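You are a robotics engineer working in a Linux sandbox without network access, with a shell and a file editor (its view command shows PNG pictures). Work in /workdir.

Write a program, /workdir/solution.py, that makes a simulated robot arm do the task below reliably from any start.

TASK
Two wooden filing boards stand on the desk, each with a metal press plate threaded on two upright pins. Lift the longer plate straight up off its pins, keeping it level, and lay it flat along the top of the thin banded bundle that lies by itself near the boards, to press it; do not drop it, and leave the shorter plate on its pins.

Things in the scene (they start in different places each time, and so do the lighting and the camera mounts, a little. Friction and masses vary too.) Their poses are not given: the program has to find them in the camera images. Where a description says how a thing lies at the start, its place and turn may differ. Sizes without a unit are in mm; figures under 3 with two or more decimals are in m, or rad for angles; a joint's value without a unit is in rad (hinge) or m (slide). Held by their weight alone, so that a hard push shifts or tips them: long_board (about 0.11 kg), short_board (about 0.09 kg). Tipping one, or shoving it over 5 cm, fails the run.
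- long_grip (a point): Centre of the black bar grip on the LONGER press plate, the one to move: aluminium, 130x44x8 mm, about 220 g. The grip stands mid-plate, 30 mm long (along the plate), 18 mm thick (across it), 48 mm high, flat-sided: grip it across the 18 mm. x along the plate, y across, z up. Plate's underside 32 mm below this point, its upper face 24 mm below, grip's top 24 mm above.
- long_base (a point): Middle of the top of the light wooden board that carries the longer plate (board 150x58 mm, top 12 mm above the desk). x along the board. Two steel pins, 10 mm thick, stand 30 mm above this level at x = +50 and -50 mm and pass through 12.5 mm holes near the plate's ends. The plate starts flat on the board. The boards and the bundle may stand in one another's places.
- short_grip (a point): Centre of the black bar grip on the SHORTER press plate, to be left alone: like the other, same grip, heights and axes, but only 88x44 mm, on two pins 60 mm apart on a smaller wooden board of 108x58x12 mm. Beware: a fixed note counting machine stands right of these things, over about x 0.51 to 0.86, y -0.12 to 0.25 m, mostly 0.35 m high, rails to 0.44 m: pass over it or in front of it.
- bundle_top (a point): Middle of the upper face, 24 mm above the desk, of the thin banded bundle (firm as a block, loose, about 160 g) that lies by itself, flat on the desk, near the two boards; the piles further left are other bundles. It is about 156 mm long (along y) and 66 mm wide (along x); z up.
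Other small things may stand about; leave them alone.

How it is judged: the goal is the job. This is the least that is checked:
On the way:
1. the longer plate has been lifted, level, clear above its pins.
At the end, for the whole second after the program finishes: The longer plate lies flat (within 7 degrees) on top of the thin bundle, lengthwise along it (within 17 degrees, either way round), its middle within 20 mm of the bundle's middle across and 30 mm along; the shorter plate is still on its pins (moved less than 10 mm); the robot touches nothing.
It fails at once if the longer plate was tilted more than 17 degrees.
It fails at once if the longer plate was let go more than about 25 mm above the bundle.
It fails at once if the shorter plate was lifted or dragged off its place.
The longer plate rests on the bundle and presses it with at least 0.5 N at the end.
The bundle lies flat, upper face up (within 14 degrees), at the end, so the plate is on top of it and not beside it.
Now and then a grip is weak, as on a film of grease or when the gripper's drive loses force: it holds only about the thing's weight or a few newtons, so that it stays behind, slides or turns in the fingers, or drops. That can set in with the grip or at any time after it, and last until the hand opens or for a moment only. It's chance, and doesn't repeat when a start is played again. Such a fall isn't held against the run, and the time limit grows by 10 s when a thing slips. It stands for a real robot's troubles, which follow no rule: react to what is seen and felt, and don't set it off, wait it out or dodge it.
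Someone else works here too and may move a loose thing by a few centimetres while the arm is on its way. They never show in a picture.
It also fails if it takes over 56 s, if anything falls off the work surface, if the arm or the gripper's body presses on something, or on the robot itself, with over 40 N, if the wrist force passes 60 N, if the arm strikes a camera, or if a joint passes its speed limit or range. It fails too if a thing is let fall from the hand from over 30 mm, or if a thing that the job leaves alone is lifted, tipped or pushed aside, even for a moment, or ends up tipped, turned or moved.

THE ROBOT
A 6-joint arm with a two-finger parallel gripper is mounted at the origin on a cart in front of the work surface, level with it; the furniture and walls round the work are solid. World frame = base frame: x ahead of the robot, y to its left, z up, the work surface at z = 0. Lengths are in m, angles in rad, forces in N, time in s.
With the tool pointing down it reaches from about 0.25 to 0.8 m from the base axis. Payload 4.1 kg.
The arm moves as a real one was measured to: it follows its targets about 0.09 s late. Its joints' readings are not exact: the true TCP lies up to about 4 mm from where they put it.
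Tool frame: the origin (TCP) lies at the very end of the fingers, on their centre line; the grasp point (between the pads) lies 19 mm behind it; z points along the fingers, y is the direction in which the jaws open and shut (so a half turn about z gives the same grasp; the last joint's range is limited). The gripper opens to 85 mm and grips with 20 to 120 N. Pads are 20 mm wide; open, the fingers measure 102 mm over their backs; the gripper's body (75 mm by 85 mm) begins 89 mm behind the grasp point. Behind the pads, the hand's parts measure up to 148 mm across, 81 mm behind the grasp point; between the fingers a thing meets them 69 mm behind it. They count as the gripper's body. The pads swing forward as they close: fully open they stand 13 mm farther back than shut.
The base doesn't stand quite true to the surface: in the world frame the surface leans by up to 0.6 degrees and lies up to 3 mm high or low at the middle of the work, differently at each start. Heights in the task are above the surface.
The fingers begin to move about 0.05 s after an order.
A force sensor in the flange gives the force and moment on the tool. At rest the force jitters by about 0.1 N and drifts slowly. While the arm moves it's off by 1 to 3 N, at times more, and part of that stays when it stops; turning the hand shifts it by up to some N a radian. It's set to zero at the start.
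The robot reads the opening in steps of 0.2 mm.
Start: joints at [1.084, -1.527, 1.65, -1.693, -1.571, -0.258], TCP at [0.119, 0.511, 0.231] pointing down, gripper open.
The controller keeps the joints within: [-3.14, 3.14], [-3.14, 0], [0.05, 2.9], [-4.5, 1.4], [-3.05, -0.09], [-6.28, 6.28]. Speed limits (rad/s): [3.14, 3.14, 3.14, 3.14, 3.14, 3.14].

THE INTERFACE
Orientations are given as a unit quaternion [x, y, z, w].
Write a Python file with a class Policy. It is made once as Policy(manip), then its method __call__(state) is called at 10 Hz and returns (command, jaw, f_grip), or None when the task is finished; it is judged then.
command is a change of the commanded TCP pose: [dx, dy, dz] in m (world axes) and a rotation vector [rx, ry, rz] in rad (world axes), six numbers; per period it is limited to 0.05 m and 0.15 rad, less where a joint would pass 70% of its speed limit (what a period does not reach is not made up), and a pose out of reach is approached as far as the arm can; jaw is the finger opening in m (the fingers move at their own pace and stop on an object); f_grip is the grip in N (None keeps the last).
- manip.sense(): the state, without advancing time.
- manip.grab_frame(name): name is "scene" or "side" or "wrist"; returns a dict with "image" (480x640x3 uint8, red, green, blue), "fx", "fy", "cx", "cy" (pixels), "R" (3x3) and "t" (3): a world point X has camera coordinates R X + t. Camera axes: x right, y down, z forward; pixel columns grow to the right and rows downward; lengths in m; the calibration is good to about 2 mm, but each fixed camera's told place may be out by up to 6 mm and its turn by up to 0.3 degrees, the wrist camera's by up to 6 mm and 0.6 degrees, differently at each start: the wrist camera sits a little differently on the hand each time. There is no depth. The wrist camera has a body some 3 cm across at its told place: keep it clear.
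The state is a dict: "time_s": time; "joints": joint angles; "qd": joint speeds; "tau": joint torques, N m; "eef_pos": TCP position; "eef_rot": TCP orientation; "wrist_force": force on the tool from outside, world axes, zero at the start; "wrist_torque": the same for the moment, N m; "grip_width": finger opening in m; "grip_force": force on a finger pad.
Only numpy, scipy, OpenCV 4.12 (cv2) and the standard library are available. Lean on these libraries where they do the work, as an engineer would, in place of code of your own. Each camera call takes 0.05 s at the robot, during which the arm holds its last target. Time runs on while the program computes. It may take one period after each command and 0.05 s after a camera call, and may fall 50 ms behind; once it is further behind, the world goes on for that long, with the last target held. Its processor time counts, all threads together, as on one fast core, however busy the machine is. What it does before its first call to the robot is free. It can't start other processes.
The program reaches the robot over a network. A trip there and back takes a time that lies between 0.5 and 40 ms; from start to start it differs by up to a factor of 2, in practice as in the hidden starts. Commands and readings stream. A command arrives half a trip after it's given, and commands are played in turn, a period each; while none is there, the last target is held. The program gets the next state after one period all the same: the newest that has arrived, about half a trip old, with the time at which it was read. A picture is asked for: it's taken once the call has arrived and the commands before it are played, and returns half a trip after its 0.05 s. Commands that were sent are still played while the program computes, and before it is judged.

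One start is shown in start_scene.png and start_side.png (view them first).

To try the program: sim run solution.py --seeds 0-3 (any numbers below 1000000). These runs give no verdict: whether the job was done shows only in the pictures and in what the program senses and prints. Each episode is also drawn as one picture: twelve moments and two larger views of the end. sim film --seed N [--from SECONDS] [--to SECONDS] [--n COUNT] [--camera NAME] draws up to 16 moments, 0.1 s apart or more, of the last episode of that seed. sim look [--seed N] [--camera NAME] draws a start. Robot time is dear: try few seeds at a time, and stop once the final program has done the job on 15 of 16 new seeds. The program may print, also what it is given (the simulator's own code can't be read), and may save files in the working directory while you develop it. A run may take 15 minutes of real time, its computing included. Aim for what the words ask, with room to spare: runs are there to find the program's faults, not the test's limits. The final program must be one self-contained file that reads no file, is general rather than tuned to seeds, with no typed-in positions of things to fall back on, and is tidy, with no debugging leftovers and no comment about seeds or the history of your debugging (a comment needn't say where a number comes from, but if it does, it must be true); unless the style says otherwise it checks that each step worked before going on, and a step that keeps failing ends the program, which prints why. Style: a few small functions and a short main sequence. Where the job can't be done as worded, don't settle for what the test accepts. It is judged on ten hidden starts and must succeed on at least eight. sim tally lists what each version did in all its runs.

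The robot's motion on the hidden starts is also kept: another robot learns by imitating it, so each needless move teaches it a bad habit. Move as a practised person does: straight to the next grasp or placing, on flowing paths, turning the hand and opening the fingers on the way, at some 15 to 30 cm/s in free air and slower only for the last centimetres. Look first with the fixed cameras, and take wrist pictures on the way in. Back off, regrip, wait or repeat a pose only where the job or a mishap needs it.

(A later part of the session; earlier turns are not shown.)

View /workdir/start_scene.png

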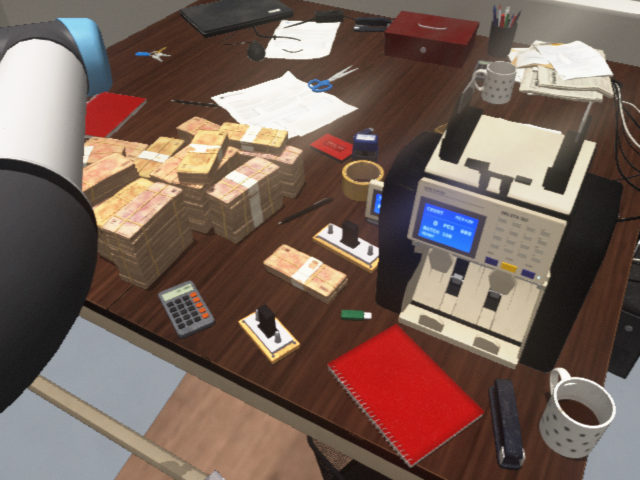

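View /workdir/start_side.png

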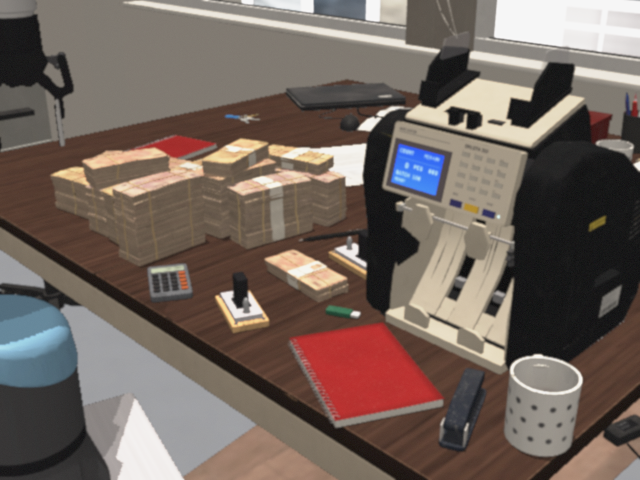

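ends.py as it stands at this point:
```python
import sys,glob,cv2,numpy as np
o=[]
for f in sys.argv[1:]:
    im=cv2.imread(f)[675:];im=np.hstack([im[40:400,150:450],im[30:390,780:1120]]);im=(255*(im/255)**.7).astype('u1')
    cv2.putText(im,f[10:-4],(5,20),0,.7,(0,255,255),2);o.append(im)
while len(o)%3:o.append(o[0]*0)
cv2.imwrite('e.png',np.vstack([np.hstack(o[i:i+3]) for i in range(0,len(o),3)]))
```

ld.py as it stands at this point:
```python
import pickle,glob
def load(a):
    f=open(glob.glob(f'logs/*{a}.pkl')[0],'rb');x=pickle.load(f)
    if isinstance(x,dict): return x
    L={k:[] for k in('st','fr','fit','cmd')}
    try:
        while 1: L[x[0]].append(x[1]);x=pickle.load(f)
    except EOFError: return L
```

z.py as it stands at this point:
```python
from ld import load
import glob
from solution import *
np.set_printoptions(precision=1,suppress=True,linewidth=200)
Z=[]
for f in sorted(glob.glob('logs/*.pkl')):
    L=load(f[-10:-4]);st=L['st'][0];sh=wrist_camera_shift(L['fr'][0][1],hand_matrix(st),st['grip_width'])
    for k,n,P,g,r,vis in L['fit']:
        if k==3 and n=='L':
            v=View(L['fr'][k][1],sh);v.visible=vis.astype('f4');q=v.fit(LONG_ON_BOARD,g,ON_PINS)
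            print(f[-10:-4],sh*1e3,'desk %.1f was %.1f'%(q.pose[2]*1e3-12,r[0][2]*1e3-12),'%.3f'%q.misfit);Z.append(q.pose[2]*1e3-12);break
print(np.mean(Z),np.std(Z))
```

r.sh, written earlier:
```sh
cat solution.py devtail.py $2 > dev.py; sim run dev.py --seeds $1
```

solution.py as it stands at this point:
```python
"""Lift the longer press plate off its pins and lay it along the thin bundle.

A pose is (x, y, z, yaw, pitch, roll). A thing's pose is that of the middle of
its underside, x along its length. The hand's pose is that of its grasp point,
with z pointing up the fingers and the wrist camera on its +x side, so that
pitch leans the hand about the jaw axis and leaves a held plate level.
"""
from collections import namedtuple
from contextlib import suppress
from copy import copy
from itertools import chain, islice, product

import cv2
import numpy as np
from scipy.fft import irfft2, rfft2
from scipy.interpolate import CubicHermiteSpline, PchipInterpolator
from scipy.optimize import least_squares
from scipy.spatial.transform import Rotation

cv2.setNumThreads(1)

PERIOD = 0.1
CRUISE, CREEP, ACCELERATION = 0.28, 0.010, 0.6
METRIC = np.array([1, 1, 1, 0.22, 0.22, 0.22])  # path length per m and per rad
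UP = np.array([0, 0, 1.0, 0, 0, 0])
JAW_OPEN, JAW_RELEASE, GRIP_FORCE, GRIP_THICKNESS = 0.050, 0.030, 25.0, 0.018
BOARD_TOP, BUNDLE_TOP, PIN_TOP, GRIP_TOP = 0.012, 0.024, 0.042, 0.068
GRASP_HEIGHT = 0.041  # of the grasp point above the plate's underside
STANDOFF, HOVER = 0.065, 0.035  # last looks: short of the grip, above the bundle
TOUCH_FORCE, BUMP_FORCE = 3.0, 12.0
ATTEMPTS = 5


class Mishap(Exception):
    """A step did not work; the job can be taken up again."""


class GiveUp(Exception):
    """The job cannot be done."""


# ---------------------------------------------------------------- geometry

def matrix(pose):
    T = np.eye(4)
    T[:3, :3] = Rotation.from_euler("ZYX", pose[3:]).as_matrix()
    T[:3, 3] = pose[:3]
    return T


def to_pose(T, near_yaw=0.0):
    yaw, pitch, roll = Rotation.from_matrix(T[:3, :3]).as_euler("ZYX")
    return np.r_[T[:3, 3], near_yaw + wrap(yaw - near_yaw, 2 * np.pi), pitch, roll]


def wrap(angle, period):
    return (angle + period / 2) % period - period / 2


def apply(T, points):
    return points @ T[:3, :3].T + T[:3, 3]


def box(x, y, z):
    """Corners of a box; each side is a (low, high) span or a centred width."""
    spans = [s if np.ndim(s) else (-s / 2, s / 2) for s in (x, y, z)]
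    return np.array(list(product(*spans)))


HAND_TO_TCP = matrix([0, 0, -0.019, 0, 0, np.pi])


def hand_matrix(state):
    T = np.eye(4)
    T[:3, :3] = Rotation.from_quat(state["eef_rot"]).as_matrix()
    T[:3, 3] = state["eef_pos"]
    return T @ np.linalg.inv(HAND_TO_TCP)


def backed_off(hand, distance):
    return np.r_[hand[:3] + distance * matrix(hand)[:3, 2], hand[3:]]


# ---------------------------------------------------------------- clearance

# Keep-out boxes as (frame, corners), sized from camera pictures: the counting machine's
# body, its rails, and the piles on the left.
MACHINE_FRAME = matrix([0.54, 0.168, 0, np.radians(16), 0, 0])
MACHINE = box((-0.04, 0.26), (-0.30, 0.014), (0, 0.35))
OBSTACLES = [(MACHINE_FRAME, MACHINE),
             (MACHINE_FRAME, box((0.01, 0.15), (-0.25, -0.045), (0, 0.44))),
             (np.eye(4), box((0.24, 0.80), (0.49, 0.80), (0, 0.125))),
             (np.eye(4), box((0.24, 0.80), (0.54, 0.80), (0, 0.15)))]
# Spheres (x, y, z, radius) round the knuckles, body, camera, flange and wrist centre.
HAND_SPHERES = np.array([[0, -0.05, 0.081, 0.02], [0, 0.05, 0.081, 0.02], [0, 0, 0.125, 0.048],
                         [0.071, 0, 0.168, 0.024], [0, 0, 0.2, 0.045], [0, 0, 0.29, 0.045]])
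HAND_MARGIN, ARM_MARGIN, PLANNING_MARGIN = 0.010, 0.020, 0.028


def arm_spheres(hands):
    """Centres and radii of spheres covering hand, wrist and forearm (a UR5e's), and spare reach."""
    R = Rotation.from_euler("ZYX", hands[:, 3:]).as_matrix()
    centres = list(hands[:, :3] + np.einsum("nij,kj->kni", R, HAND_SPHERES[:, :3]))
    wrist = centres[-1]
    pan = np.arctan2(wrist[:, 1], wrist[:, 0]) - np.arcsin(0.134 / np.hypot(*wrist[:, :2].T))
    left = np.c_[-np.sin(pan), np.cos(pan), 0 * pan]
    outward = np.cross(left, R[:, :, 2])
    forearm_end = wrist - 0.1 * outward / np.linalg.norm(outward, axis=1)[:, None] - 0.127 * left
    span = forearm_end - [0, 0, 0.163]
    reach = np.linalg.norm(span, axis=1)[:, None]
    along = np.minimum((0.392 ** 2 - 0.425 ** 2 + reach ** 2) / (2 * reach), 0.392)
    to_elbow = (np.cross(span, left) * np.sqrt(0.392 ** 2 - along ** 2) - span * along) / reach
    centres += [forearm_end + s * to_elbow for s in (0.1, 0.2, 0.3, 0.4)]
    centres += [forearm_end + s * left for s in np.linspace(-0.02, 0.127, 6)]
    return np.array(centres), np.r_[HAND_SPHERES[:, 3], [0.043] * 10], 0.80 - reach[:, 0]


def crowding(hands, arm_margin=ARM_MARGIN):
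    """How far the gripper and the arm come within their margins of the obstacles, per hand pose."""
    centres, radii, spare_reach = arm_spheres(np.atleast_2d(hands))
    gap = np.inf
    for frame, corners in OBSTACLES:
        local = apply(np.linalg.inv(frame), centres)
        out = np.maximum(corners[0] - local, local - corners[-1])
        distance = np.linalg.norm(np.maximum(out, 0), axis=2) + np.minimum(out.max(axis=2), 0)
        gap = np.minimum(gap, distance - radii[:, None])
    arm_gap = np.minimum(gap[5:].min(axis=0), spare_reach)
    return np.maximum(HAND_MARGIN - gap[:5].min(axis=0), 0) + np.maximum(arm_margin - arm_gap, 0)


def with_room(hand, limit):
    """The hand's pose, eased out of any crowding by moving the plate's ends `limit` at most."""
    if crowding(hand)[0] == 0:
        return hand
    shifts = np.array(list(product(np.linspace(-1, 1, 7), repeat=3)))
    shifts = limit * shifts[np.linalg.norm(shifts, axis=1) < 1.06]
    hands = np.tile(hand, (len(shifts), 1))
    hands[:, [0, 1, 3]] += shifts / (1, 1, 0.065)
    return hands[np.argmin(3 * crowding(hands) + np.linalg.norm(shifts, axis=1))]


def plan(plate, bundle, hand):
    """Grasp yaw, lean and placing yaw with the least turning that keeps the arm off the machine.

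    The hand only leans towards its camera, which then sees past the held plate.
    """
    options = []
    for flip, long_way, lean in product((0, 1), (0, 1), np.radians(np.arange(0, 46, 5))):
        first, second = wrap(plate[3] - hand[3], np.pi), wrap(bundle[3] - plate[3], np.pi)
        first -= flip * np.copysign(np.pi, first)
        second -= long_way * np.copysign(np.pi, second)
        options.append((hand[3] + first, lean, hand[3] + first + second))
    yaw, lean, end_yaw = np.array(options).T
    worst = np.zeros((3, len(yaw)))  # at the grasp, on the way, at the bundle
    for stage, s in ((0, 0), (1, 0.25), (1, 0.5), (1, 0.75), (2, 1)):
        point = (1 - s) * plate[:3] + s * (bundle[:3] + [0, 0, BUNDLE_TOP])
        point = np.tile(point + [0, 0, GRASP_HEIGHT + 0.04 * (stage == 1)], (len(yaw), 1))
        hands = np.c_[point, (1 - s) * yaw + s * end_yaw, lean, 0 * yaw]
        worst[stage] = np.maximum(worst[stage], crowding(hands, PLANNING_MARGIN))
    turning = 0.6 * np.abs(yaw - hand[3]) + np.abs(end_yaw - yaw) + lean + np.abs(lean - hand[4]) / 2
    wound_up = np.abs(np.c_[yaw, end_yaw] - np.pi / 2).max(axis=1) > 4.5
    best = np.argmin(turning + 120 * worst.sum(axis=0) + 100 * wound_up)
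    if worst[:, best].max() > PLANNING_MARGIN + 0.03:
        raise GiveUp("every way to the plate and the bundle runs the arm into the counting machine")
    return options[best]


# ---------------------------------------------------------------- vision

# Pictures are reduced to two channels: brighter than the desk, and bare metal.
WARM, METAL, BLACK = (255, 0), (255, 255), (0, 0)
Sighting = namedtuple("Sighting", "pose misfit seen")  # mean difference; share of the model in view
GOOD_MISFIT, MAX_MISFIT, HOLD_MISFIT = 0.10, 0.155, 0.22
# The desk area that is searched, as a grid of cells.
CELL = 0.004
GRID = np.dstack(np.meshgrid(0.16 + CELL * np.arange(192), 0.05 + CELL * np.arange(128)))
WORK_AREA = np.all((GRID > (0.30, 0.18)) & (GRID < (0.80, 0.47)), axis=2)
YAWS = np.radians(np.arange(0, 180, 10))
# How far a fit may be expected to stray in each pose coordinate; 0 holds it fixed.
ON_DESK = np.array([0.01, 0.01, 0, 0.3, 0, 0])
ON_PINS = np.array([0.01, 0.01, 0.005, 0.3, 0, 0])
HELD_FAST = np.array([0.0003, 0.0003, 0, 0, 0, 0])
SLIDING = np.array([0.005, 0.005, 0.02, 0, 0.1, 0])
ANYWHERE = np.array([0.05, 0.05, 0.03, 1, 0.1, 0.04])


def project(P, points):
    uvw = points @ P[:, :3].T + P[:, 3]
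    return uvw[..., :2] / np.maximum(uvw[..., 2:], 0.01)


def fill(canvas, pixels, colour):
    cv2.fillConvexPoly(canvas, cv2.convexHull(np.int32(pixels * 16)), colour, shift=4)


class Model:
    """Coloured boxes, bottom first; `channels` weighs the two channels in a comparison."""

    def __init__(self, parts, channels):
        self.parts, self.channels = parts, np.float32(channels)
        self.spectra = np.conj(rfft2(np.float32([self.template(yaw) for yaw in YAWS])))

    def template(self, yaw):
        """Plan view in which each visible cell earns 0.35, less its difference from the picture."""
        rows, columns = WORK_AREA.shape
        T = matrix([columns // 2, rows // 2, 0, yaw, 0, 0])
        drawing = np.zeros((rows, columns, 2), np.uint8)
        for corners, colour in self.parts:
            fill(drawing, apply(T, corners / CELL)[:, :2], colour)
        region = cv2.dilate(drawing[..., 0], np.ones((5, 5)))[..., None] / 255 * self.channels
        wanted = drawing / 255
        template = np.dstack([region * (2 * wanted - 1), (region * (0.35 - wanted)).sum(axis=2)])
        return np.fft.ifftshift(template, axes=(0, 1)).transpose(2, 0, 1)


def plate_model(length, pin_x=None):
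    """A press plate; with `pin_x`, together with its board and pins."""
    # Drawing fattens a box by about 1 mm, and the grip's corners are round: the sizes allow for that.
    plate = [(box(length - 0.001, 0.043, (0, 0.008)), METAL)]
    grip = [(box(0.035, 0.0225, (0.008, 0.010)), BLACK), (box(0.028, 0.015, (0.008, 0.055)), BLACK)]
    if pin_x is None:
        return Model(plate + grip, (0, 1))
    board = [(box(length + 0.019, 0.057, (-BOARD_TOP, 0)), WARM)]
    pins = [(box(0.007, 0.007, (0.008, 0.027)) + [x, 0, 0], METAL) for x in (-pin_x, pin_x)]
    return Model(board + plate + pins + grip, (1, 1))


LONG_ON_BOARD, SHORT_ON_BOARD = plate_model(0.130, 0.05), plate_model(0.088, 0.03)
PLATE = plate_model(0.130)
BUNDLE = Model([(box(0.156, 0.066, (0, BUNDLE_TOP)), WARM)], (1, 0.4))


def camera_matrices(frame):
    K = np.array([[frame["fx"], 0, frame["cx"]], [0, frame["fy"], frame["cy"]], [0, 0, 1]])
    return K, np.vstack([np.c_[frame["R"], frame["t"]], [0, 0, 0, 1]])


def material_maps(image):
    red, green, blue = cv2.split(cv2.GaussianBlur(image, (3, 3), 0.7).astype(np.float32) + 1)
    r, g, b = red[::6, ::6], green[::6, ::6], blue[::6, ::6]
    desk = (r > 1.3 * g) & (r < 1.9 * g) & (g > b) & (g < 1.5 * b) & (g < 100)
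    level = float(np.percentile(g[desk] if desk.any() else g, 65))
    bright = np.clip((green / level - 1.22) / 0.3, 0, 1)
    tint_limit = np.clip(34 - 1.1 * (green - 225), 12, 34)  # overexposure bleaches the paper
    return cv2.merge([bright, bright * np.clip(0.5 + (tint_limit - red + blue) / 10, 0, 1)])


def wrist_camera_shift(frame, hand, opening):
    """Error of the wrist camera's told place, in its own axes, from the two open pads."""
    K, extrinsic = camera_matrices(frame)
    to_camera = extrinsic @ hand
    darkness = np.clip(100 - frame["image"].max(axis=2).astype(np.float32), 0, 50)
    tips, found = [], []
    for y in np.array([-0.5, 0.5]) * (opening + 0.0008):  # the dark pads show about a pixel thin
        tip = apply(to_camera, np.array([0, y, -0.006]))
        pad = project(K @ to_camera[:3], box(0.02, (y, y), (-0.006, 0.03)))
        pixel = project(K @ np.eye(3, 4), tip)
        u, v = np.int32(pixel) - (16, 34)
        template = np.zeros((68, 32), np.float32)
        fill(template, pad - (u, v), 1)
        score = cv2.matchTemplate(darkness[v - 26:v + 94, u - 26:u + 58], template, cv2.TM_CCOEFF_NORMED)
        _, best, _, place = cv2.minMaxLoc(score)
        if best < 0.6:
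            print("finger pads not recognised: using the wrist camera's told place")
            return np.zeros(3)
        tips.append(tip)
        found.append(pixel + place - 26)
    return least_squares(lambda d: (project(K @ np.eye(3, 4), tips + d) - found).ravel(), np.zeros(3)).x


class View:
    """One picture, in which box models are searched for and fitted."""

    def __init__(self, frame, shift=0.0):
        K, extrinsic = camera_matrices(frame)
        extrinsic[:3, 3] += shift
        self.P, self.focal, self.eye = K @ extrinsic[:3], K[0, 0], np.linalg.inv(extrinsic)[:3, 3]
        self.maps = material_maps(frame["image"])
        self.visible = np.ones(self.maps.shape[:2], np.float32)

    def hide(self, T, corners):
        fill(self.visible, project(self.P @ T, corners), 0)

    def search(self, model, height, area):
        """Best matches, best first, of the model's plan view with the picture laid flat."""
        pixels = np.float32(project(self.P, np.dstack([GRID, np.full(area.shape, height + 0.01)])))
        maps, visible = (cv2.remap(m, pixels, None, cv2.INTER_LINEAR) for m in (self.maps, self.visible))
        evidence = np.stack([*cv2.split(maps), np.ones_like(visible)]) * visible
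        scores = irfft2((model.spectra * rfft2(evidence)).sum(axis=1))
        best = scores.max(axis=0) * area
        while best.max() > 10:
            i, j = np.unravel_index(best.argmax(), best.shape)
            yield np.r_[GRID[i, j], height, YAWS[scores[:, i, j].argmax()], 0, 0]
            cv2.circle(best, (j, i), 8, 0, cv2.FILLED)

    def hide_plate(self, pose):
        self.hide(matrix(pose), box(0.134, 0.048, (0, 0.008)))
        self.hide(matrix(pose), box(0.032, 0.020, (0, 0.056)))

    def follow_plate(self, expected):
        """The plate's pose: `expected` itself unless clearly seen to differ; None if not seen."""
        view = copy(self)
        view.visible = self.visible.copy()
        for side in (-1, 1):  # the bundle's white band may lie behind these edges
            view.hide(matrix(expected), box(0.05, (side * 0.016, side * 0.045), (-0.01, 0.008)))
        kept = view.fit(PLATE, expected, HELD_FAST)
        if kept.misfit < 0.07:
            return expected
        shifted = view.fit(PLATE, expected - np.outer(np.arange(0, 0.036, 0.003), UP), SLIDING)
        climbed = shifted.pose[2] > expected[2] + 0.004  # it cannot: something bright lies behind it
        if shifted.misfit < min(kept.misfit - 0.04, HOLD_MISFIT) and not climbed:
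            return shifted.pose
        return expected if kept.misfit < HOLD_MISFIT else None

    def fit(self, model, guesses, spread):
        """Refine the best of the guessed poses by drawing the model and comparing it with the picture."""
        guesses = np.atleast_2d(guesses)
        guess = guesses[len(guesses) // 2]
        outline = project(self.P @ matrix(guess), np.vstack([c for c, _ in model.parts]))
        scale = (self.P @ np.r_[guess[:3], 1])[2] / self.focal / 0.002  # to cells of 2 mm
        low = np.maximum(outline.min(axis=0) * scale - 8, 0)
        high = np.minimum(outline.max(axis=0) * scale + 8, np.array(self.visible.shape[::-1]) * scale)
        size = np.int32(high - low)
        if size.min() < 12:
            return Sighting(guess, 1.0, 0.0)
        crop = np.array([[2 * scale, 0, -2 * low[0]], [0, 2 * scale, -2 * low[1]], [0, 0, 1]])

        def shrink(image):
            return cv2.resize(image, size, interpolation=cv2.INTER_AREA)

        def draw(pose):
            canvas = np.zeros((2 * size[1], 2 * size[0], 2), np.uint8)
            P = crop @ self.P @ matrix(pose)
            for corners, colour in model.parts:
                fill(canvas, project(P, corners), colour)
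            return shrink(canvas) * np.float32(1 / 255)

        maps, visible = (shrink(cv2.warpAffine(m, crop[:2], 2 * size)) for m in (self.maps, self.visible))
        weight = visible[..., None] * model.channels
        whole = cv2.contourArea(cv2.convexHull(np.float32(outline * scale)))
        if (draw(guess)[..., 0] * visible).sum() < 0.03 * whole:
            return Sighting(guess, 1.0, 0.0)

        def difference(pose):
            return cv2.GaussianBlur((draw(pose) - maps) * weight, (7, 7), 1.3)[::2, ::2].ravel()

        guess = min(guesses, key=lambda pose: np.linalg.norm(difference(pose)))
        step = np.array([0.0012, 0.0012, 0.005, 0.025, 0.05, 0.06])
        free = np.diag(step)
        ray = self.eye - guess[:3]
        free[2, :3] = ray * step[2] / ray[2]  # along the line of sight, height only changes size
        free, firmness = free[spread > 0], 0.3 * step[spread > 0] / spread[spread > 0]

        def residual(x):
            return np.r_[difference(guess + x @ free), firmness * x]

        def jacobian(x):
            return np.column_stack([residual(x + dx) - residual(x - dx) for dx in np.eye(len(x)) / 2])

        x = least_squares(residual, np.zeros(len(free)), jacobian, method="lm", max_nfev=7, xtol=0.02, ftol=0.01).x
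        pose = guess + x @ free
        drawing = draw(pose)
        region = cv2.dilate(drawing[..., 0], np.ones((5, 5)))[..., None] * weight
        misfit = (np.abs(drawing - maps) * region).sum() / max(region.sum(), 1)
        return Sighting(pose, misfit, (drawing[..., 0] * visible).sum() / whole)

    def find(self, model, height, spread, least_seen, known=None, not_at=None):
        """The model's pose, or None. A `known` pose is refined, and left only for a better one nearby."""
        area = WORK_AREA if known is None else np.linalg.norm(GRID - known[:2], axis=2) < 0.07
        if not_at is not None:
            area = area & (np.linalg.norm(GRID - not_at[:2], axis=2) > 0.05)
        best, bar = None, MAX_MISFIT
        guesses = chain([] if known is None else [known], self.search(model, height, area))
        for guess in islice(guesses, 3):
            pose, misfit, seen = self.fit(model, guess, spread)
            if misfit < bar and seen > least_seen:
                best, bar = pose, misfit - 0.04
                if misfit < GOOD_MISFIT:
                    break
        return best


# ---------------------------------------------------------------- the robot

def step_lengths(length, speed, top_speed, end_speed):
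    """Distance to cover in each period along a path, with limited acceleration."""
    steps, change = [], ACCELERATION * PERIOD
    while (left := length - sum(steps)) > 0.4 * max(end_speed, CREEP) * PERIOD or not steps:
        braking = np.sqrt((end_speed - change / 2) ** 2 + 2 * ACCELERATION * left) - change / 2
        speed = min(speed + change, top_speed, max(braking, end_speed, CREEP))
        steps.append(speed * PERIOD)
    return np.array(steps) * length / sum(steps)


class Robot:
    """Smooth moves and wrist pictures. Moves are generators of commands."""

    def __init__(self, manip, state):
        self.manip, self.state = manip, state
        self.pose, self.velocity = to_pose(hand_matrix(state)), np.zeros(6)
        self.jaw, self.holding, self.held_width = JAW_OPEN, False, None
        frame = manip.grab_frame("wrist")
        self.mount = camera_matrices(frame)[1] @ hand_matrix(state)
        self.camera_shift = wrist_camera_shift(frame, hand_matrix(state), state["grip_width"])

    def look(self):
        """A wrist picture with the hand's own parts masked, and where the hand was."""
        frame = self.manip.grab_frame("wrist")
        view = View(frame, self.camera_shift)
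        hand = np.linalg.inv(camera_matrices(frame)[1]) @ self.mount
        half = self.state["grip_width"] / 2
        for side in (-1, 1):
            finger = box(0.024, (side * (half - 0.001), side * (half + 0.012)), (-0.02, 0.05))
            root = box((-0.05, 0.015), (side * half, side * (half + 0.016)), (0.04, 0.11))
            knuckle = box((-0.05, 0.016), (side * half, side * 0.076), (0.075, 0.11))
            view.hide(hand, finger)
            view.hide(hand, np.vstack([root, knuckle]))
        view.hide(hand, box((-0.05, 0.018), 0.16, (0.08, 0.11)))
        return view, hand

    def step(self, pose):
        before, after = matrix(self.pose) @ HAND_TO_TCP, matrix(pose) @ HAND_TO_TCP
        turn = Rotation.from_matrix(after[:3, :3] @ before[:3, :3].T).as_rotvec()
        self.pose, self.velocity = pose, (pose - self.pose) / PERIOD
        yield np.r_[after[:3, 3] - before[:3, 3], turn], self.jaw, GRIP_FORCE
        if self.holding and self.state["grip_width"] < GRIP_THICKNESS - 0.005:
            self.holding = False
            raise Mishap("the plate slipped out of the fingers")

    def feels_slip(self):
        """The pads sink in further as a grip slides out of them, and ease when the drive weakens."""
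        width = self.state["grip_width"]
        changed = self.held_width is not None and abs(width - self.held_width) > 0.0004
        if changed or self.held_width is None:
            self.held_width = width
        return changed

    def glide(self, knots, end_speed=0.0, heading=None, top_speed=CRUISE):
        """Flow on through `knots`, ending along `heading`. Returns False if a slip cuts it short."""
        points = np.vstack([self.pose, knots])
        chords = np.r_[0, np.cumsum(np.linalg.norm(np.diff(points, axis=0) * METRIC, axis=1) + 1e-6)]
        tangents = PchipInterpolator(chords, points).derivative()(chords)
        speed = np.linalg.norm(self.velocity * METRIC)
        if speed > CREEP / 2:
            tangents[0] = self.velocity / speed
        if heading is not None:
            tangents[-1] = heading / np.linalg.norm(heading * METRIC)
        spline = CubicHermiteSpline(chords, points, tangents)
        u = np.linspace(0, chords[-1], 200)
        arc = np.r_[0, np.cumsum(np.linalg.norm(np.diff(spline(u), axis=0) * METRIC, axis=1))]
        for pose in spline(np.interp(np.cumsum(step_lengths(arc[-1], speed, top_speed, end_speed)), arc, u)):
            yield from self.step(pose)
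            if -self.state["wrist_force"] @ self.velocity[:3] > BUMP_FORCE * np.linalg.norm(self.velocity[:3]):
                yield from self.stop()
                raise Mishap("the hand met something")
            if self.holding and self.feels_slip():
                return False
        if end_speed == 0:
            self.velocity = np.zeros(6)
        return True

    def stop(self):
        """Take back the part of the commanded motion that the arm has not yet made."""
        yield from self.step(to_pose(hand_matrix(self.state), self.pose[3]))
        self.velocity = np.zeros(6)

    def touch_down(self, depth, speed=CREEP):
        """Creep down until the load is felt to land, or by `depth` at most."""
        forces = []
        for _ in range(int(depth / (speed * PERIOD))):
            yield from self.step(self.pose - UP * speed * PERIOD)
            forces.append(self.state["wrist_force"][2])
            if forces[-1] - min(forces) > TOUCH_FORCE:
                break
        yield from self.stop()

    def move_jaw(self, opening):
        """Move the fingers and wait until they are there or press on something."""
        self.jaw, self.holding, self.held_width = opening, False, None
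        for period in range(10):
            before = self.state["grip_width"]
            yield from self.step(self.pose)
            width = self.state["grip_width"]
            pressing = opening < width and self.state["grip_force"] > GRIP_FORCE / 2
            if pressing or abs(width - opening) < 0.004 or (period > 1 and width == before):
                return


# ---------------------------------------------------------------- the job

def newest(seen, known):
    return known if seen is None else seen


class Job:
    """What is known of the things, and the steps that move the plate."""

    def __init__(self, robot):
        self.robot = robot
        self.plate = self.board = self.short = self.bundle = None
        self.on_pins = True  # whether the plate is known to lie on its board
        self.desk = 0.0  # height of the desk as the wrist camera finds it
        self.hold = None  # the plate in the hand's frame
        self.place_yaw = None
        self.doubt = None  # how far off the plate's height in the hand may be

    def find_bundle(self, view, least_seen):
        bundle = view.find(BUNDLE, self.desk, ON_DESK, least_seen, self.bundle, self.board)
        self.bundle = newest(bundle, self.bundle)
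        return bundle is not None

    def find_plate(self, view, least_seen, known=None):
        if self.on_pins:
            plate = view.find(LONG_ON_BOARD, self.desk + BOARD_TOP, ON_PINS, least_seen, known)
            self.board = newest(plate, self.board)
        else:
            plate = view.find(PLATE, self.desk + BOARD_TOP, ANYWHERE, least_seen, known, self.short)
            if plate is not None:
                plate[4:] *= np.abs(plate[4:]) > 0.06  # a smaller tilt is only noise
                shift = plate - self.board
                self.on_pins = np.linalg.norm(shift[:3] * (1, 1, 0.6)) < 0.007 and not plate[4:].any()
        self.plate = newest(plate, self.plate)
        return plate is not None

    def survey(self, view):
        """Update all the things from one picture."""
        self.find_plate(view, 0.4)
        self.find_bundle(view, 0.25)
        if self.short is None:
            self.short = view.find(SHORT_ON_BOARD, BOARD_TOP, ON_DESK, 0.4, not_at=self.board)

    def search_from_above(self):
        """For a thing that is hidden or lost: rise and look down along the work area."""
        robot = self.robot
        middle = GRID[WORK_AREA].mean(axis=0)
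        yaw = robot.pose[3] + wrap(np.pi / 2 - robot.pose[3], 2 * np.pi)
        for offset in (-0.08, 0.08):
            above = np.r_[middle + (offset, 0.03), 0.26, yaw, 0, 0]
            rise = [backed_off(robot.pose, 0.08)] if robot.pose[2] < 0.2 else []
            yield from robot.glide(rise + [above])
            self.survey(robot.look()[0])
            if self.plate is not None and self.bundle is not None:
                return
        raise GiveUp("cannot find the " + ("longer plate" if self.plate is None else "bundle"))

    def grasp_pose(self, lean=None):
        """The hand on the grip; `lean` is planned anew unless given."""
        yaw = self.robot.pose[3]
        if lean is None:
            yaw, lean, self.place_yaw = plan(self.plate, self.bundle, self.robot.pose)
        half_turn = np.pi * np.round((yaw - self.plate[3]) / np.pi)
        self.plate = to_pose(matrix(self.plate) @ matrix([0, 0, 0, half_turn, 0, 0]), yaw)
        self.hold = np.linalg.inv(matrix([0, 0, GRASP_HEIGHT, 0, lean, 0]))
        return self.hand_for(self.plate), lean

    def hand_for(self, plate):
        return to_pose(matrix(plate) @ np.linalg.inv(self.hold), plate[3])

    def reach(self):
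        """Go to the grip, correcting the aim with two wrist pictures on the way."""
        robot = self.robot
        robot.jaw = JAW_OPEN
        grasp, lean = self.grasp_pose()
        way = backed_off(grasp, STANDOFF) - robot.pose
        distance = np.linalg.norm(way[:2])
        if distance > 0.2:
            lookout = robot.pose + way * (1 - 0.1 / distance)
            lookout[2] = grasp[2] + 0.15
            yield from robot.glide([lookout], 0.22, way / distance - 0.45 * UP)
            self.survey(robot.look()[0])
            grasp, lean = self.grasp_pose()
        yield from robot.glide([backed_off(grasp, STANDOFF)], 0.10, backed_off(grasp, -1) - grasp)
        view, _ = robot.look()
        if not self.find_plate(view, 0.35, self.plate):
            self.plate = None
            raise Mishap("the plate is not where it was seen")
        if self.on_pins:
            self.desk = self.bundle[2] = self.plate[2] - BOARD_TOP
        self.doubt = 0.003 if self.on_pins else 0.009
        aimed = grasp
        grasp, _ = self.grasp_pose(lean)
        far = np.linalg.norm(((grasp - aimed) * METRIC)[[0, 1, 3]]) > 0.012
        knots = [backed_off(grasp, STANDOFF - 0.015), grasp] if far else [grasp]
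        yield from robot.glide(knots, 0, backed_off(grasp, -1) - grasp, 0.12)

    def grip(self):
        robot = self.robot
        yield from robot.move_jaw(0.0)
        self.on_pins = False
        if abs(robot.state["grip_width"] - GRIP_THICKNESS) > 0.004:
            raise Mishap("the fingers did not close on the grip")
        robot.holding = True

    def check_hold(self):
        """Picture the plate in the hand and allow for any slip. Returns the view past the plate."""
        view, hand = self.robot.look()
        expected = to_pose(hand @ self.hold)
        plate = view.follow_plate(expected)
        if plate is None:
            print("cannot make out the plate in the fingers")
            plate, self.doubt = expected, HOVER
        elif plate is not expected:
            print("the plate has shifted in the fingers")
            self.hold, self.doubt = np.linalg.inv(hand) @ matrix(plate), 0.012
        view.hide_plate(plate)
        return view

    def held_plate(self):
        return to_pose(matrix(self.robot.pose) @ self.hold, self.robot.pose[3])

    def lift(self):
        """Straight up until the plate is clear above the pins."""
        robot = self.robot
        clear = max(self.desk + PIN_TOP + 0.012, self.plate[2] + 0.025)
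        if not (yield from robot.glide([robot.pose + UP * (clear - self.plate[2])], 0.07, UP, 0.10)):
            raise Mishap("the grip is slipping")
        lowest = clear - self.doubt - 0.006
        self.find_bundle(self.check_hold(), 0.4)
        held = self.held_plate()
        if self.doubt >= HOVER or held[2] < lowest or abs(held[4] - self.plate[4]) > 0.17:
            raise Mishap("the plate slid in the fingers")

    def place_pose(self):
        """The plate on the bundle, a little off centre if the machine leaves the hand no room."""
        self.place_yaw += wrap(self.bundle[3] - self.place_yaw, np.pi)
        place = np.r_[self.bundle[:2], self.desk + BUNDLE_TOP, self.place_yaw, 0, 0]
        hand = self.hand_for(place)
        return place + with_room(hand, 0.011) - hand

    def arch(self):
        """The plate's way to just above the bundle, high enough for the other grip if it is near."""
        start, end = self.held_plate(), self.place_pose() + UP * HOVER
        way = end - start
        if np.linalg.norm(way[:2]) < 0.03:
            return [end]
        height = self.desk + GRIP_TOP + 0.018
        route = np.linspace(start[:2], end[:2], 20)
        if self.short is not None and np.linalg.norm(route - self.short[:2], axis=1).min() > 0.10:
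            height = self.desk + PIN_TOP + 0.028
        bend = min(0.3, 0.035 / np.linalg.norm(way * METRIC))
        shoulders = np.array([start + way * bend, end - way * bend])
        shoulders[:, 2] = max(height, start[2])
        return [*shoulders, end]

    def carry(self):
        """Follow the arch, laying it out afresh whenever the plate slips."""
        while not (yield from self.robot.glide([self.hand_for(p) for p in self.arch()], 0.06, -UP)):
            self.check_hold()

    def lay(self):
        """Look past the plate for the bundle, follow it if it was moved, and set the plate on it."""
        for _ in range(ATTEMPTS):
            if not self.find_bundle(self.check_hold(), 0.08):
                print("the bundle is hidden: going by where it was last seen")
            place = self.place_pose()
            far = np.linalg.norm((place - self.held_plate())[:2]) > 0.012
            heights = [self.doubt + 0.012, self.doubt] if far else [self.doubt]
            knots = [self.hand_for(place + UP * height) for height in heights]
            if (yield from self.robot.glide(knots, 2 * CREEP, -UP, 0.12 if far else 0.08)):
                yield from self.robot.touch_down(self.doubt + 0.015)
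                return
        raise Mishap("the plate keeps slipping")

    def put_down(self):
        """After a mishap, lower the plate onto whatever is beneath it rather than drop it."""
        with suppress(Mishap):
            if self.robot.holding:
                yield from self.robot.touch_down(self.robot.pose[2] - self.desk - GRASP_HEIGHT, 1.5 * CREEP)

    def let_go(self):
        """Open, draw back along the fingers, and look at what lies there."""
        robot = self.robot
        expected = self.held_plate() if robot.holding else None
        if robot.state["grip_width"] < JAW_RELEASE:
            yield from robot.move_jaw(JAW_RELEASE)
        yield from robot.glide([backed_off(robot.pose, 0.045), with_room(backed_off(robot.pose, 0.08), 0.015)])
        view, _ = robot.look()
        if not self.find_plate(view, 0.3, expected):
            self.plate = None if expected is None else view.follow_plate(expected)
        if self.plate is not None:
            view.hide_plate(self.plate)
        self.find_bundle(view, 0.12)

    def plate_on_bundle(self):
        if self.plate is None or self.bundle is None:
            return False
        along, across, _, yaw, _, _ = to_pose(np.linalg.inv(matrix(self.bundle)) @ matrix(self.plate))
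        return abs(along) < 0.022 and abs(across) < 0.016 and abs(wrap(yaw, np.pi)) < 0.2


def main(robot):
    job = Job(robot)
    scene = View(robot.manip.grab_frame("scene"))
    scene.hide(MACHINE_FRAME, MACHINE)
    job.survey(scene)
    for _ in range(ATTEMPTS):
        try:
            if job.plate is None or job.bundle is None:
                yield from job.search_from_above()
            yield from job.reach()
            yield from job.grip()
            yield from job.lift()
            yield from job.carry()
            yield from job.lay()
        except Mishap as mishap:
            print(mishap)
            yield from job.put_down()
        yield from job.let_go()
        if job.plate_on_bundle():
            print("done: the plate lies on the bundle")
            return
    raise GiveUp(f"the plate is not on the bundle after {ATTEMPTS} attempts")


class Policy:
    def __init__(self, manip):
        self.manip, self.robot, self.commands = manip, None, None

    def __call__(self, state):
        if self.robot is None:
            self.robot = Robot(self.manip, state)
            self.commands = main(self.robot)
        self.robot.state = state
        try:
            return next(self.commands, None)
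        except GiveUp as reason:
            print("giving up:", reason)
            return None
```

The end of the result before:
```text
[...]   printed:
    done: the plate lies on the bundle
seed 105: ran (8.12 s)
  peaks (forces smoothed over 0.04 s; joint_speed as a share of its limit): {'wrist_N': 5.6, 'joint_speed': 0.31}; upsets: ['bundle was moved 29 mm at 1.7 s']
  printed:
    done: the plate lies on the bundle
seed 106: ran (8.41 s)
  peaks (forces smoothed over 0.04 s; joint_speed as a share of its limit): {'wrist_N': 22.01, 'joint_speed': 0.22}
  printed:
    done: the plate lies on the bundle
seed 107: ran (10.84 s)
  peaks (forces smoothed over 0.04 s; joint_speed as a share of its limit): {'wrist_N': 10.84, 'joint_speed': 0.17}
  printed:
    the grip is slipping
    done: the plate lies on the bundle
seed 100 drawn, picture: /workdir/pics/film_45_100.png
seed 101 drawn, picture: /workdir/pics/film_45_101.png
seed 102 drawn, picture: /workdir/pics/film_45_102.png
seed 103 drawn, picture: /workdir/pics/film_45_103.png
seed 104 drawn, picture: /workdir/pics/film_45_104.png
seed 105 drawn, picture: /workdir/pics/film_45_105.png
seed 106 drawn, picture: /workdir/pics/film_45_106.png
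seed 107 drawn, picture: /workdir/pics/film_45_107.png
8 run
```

```bash
cd /workdir; python3 ends.py pics/film_45_*.png; sim film --seed 103 --from 3 --to 7 --n 12 --camera side
```

View /workdir/e.png

```text
picture: /workdir/pics/part_1_103.png
```

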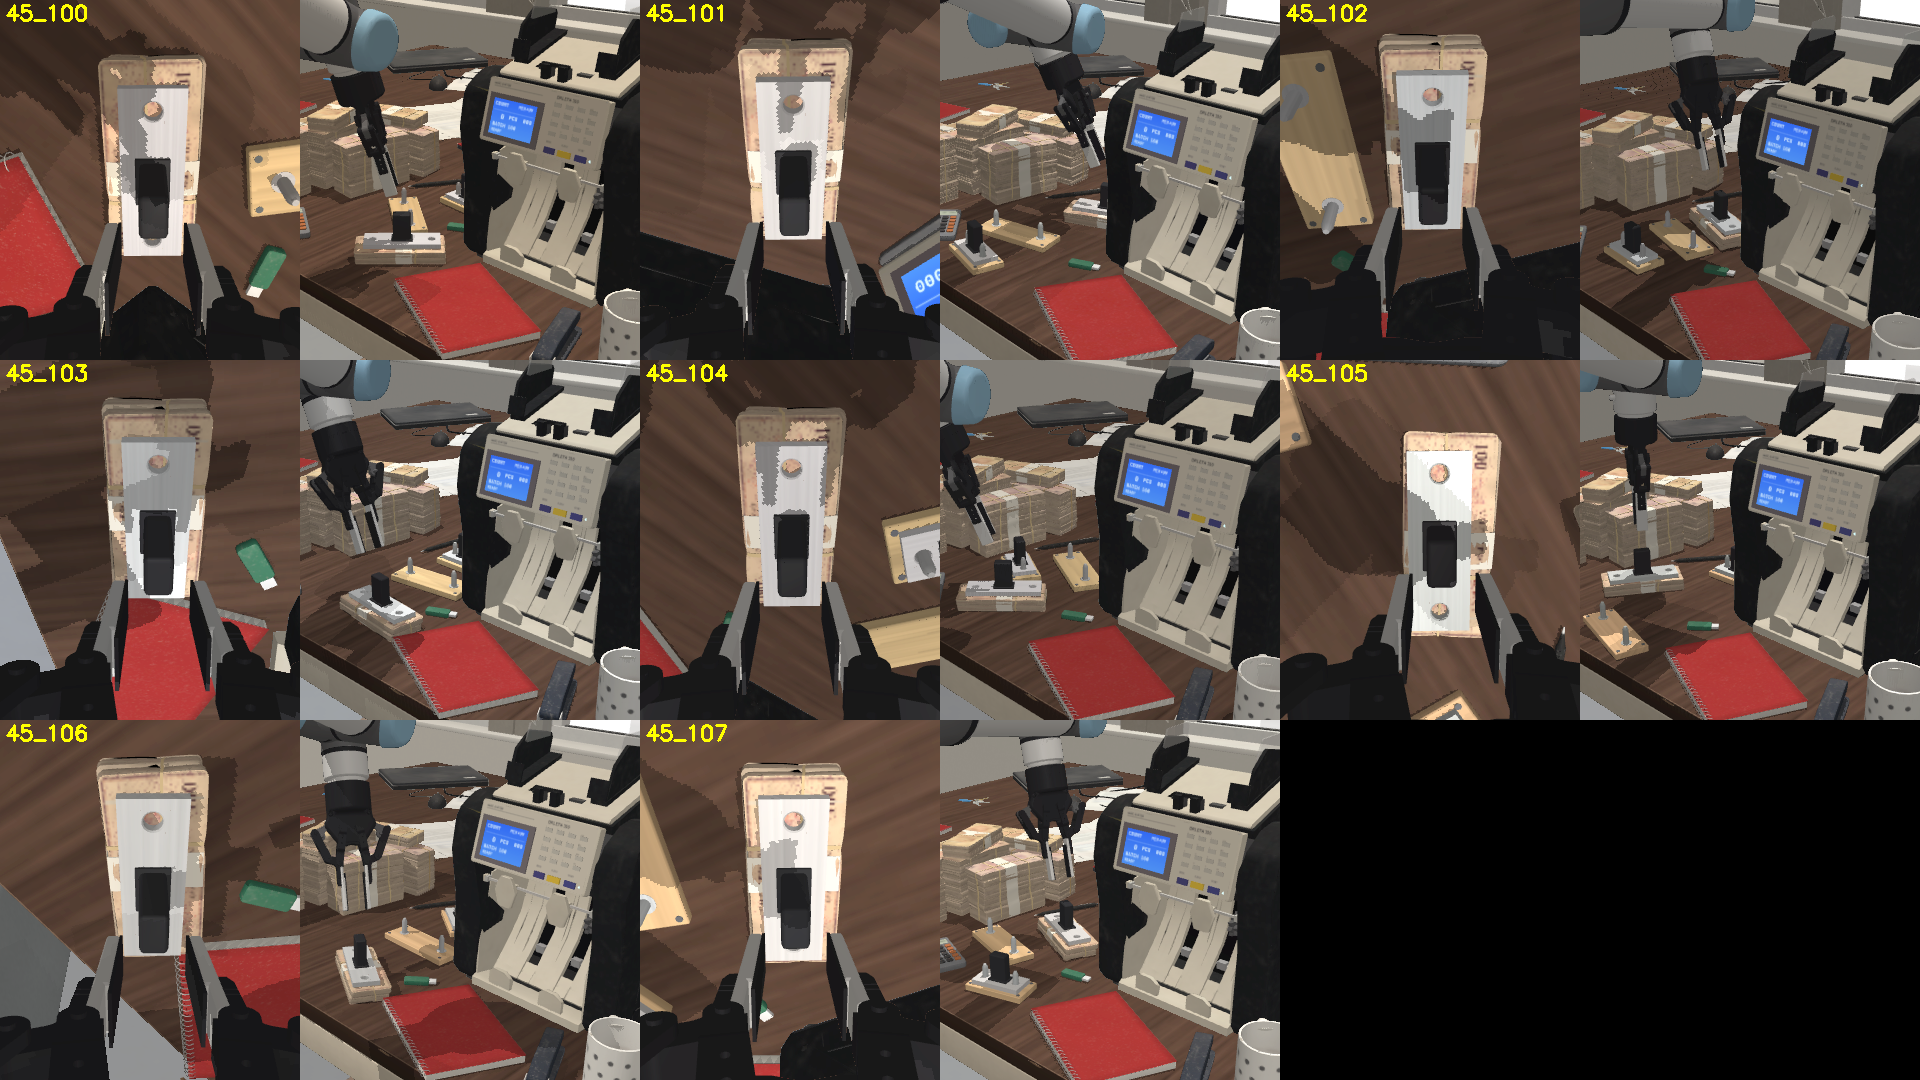

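```bash
cd /workdir; sh r.sh 103,105,107
```

View /workdir/pics/part_1_103.png

```text
seed 103: ran (8.42 s)
  peaks (forces smoothed over 0.04 s; joint_speed as a share of its limit): {'wrist_N': 14.12, 'joint_speed': 0.23}; upsets: ['bundle was moved 18 mm at 1.6 s']
  printed:
    log 753598
    plan [112.  30.  98.]
    plan [113.  25. 100.]
    rel [ 4.1  0.2 30.4 -0.8  0.   0. ]
    done: the plate lies on the bundle
    shift [ 3.729   1.8644 -0.0006] crowd 0.0
seed 105: ran (8.12 s)
  peaks (forces smoothed over 0.04 s; joint_speed as a share of its limit): {'wrist_N': 5.6, 'joint_speed': 0.31}; upsets: ['bundle was moved 29 mm at 1.7 s']
  printed:
    log 809191
    plan [ 89.   0. 161.]
    plan [ 89.   0. 163.]
    rel [-0.5  7.2 24.6  2.   0.   0. ]
    done: the plate lies on the bundle
    shift [ 6.3883 -1.9881 -0.8911] crowd 0.0
seed 107: ran (7.62 s)
  peaks (forces smoothed over 0.04 s; joint_speed as a share of its limit): {'wrist_N': 10.96, 'joint_speed': 0.17}
  printed:
    log 708331
    plan [89. 20. 80.]
    plan [91. 15. 80.]
    rel [ 0.6  0.1 26.5 -0.   0.   0. ]
    done: the plate lies on the bundle
    shift [ 2.3212 -1.9068  2.7229] crowd 0.0
seed 103 drawn, picture: /workdir/pics/film_48_103.png
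seed 105 drawn, picture: /workdir/pics/film_48_105.png
seed 107 drawn, picture: /workdir/pics/film_48_107.png
3 run
```

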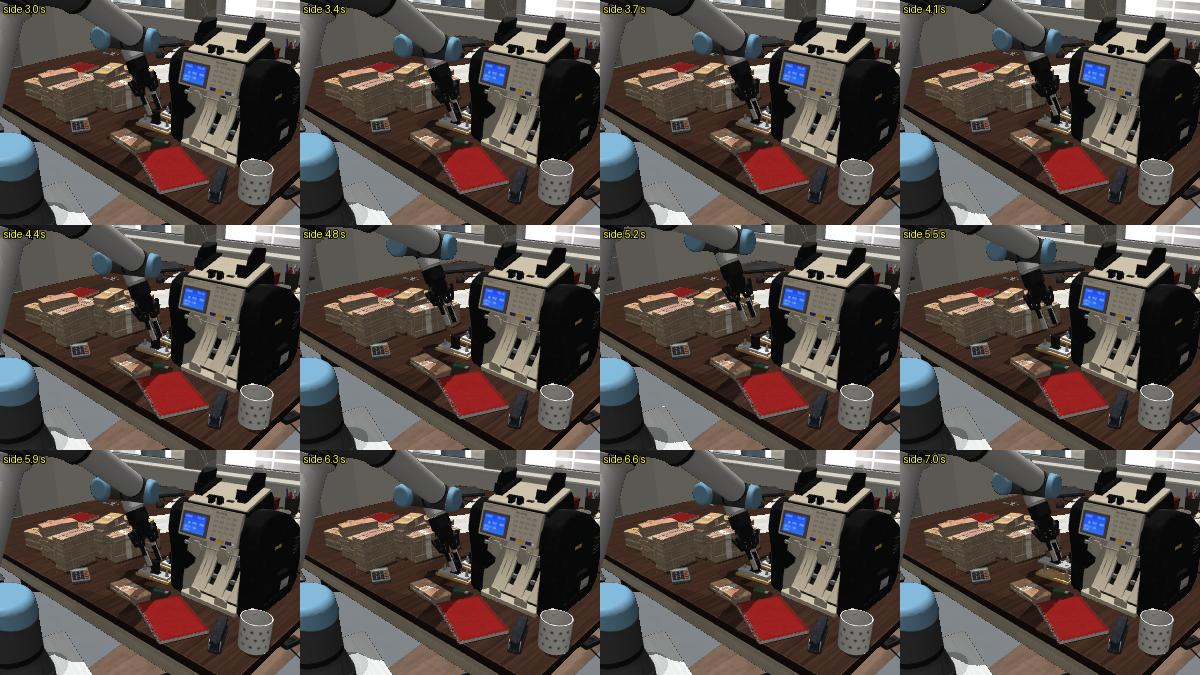

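```bash
cd /workdir; python3 show.py 809191
```

View /workdir/w.png

```text
== 809191
1 t=0.0 L [0.3438 0.2649 0.0109 1.5464 0.     0.    ] mis 0.052 seen 0.80 
1 t=0.0 B [0.4484 0.3982 0.     2.8034 0.     0.    ] mis 0.085 seen 1.04 
1 t=0.0 S [0.6482 0.3448 0.012  1.8594 0.     0.    ] mis 0.059 seen 0.54 
2 t=1.2 L [0.3429 0.259  0.0105 1.5689 0.     0.    ] mis 0.023 seen 0.39 
2 t=1.2 L [0.446  0.3931 0.0051 2.8171 0.     0.    ] mis 0.356 seen 0.82 
2 t=1.2 L [ 0.3722  0.2581 -0.0134  2.0419  0.      0.    ] mis 0.243 seen 0.40 
2 t=1.2 B [0.4476 0.3919 0.     2.8495 0.     0.    ] mis 0.051 seen 0.91 
3 t=1.9 L [0.3391 0.2588 0.0126 1.572  0.     0.    ] mis 0.028 seen 0.88 
4 t=3.3 P [0.3389 0.2588 0.0488 1.572  0.0001 0.0002] mis 0.039 seen 0.43 d [-0.1625 -0.0112  0.      0.      0.      0.    ]
4 t=3.3 B [0.4486 0.4153 0.0006 2.8597 0.     0.    ] mis 0.269 seen 0.11 
4 t=3.3 B [0.4241 0.4315 0.0006 2.7949 0.     0.    ] mis 0.178 seen 0.06 
4 t=3.3 B [0.4648 0.4176 0.0006 2.8254 0.     0.    ] mis 0.184 seen 0.06 
5 t=4.9 P [ 0.4466  0.3906  0.0636  2.8386 -0.0003  0.0002] mis 0.082 seen 0.43 d [-0.1647 -0.2491  0.      0.      0.      0.    ]
5 t=4.9 P [0.446  0.3905 0.0667 2.8386 0.0274 0.0002] mis 0.073 seen 0.50 d [-0.7669 -0.3933  3.0923  0.     27.7351  0.    ]
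5 t=4.9 B [0.464  0.4025 0.0006 2.8779 0.     0.    ] mis 0.026 seen 0.16 
6 t=6.8 P [ 0.4635  0.4021  0.0252  2.889  -0.006   0.0048] mis 0.072 seen 0.80 d [-0.3755 -0.3305  0.9806 11.0804 -5.6929  4.392 ]
6 t=6.8 B [0.4651 0.4092 0.0006 2.8533 0.     0.    ] mis 0.073 seen 0.27
```

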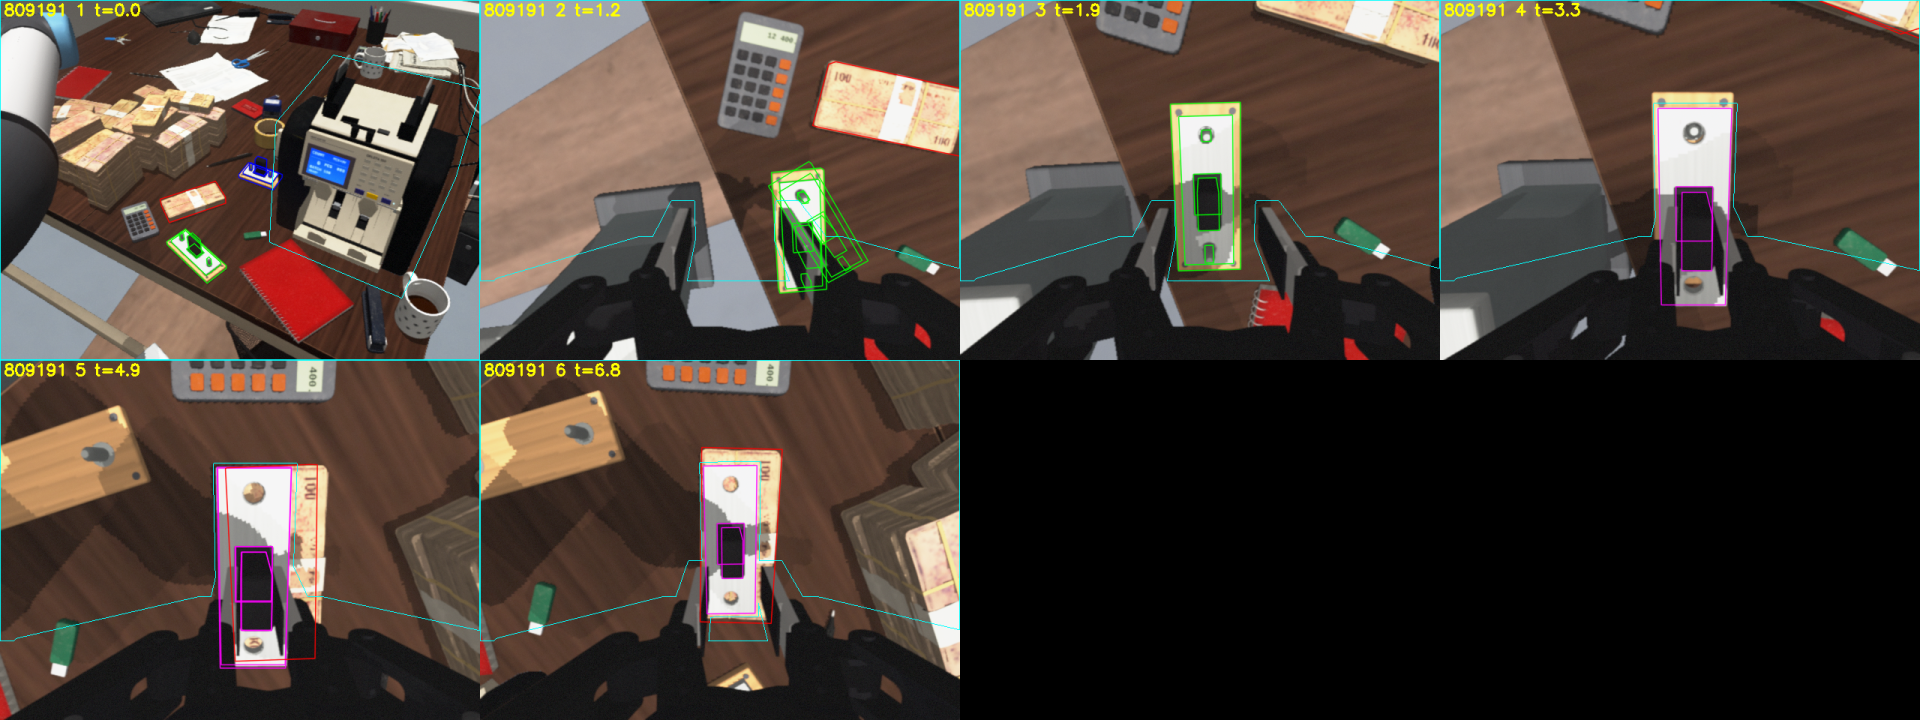

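```bash
cd /workdir; python3 - <<'E'
s=open('solution.py').read()
a='''            pose, misfit, seen = self.fit(model, guess, spread)
'''
assert s.count(a)==1
s=s.replace(a,'''            for _ in range(3):  # a fit only looks close to its guess: follow one that runs far
                pose, misfit, seen = self.fit(model, guess, spread)
                if np.linalg.norm((pose - guess)[:2]) < 0.01 or misfit > 2 * MAX_MISFIT or seen < least_seen / 2:
                    break
                guess = pose
''')
open('solution.py','w').write(s)
E
cat > z.py <<'E'
from ld import load
import glob,time
from solution import *
np.set_printoptions(precision=1,suppress=True,linewidth=200)
rng=np.random.default_rng(0)
for a,K in (('809191',5),('708331',5),('753598',5),('533412',5),('135239',5),('299174',5),('578200',9),('156246',5),('130636',5)):
    L=load(a);k,n,P,g,r,vis=[f for f in L['fit'] if f[0]==K and f[1]=='B'][0]
    v=View(L['fr'][k][1]);v.P=P;v.visible=vis.astype('f4')
    p=v.find(BUNDLE,g[2],ON_DESK,.08,g);E=[];T=[]
    for i in range(12):
        an=rng.uniform(0,6.3);d=rng.uniform(.015,.04);t=time.time()
        q=v.find(BUNDLE,g[2],ON_DESK,.08,p+[d*np.cos(an),d*np.sin(an),0,rng.uniform(-.15,.15),0,0]);T.append(time.time()-t)
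        E.append(99 if q is None else np.linalg.norm((q-p)[:2])*1e3)
    print(a,p[:2]*1e3,np.array(E),'%.0f ms'%(max(T)*1e3))
E
OMP_NUM_THREADS=1 python3 z.py
```

```text
809191 [466.  408.5] [0.2 0.5 0.3 0.1 0.1 0.1 0.  0.1 0.2 0.3 0.3 0.2] 44 ms
708331 [570.4 354.9] [0.1 0.4 0.2 0.2 0.3 0.5 0.6 0.2 0.3 0.2 0.1 0.1] 69 ms
753598 [406.4 240. ] [0.9 0.2 0.7 0.3 0.9 0.4 0.2 0.3 0.9 0.2 0.3 0.6] 43 ms
533412 [608.2 310.1] [0.3 0.2 0.3 0.2 0.3 0.4 0.2 0.5 0.4 0.7 0.1 0.5] 107 ms
135239 [390.7 276.9] [0.  0.1 0.2 0.  0.  0.  0.1 0.  0.1 0.  0.1 0.1] 70 ms
299174 [661.9 287. ] [0.1 0.1 0.  0.2 0.  0.1 0.1 0.1 0.  0.1 0.1 0.2] 86 ms
578200 [368.6 286.5] [0.2 0.2 0.3 0.2 0.2 0.2 0.1 0.2 0.2 0.3 0.2 0.2] 68 ms
156246 [391.7 312.4] [0.  0.  0.1 0.1 0.3 0.1 0.  0.1 0.2 0.2 0.2 0.2] 78 ms
130636 [618.  338.2] [ 0.2  0.2  0.1  0.3  0.3  0.   0.1  0.   0.2  0.1  0.1 99. ] 157 ms
```

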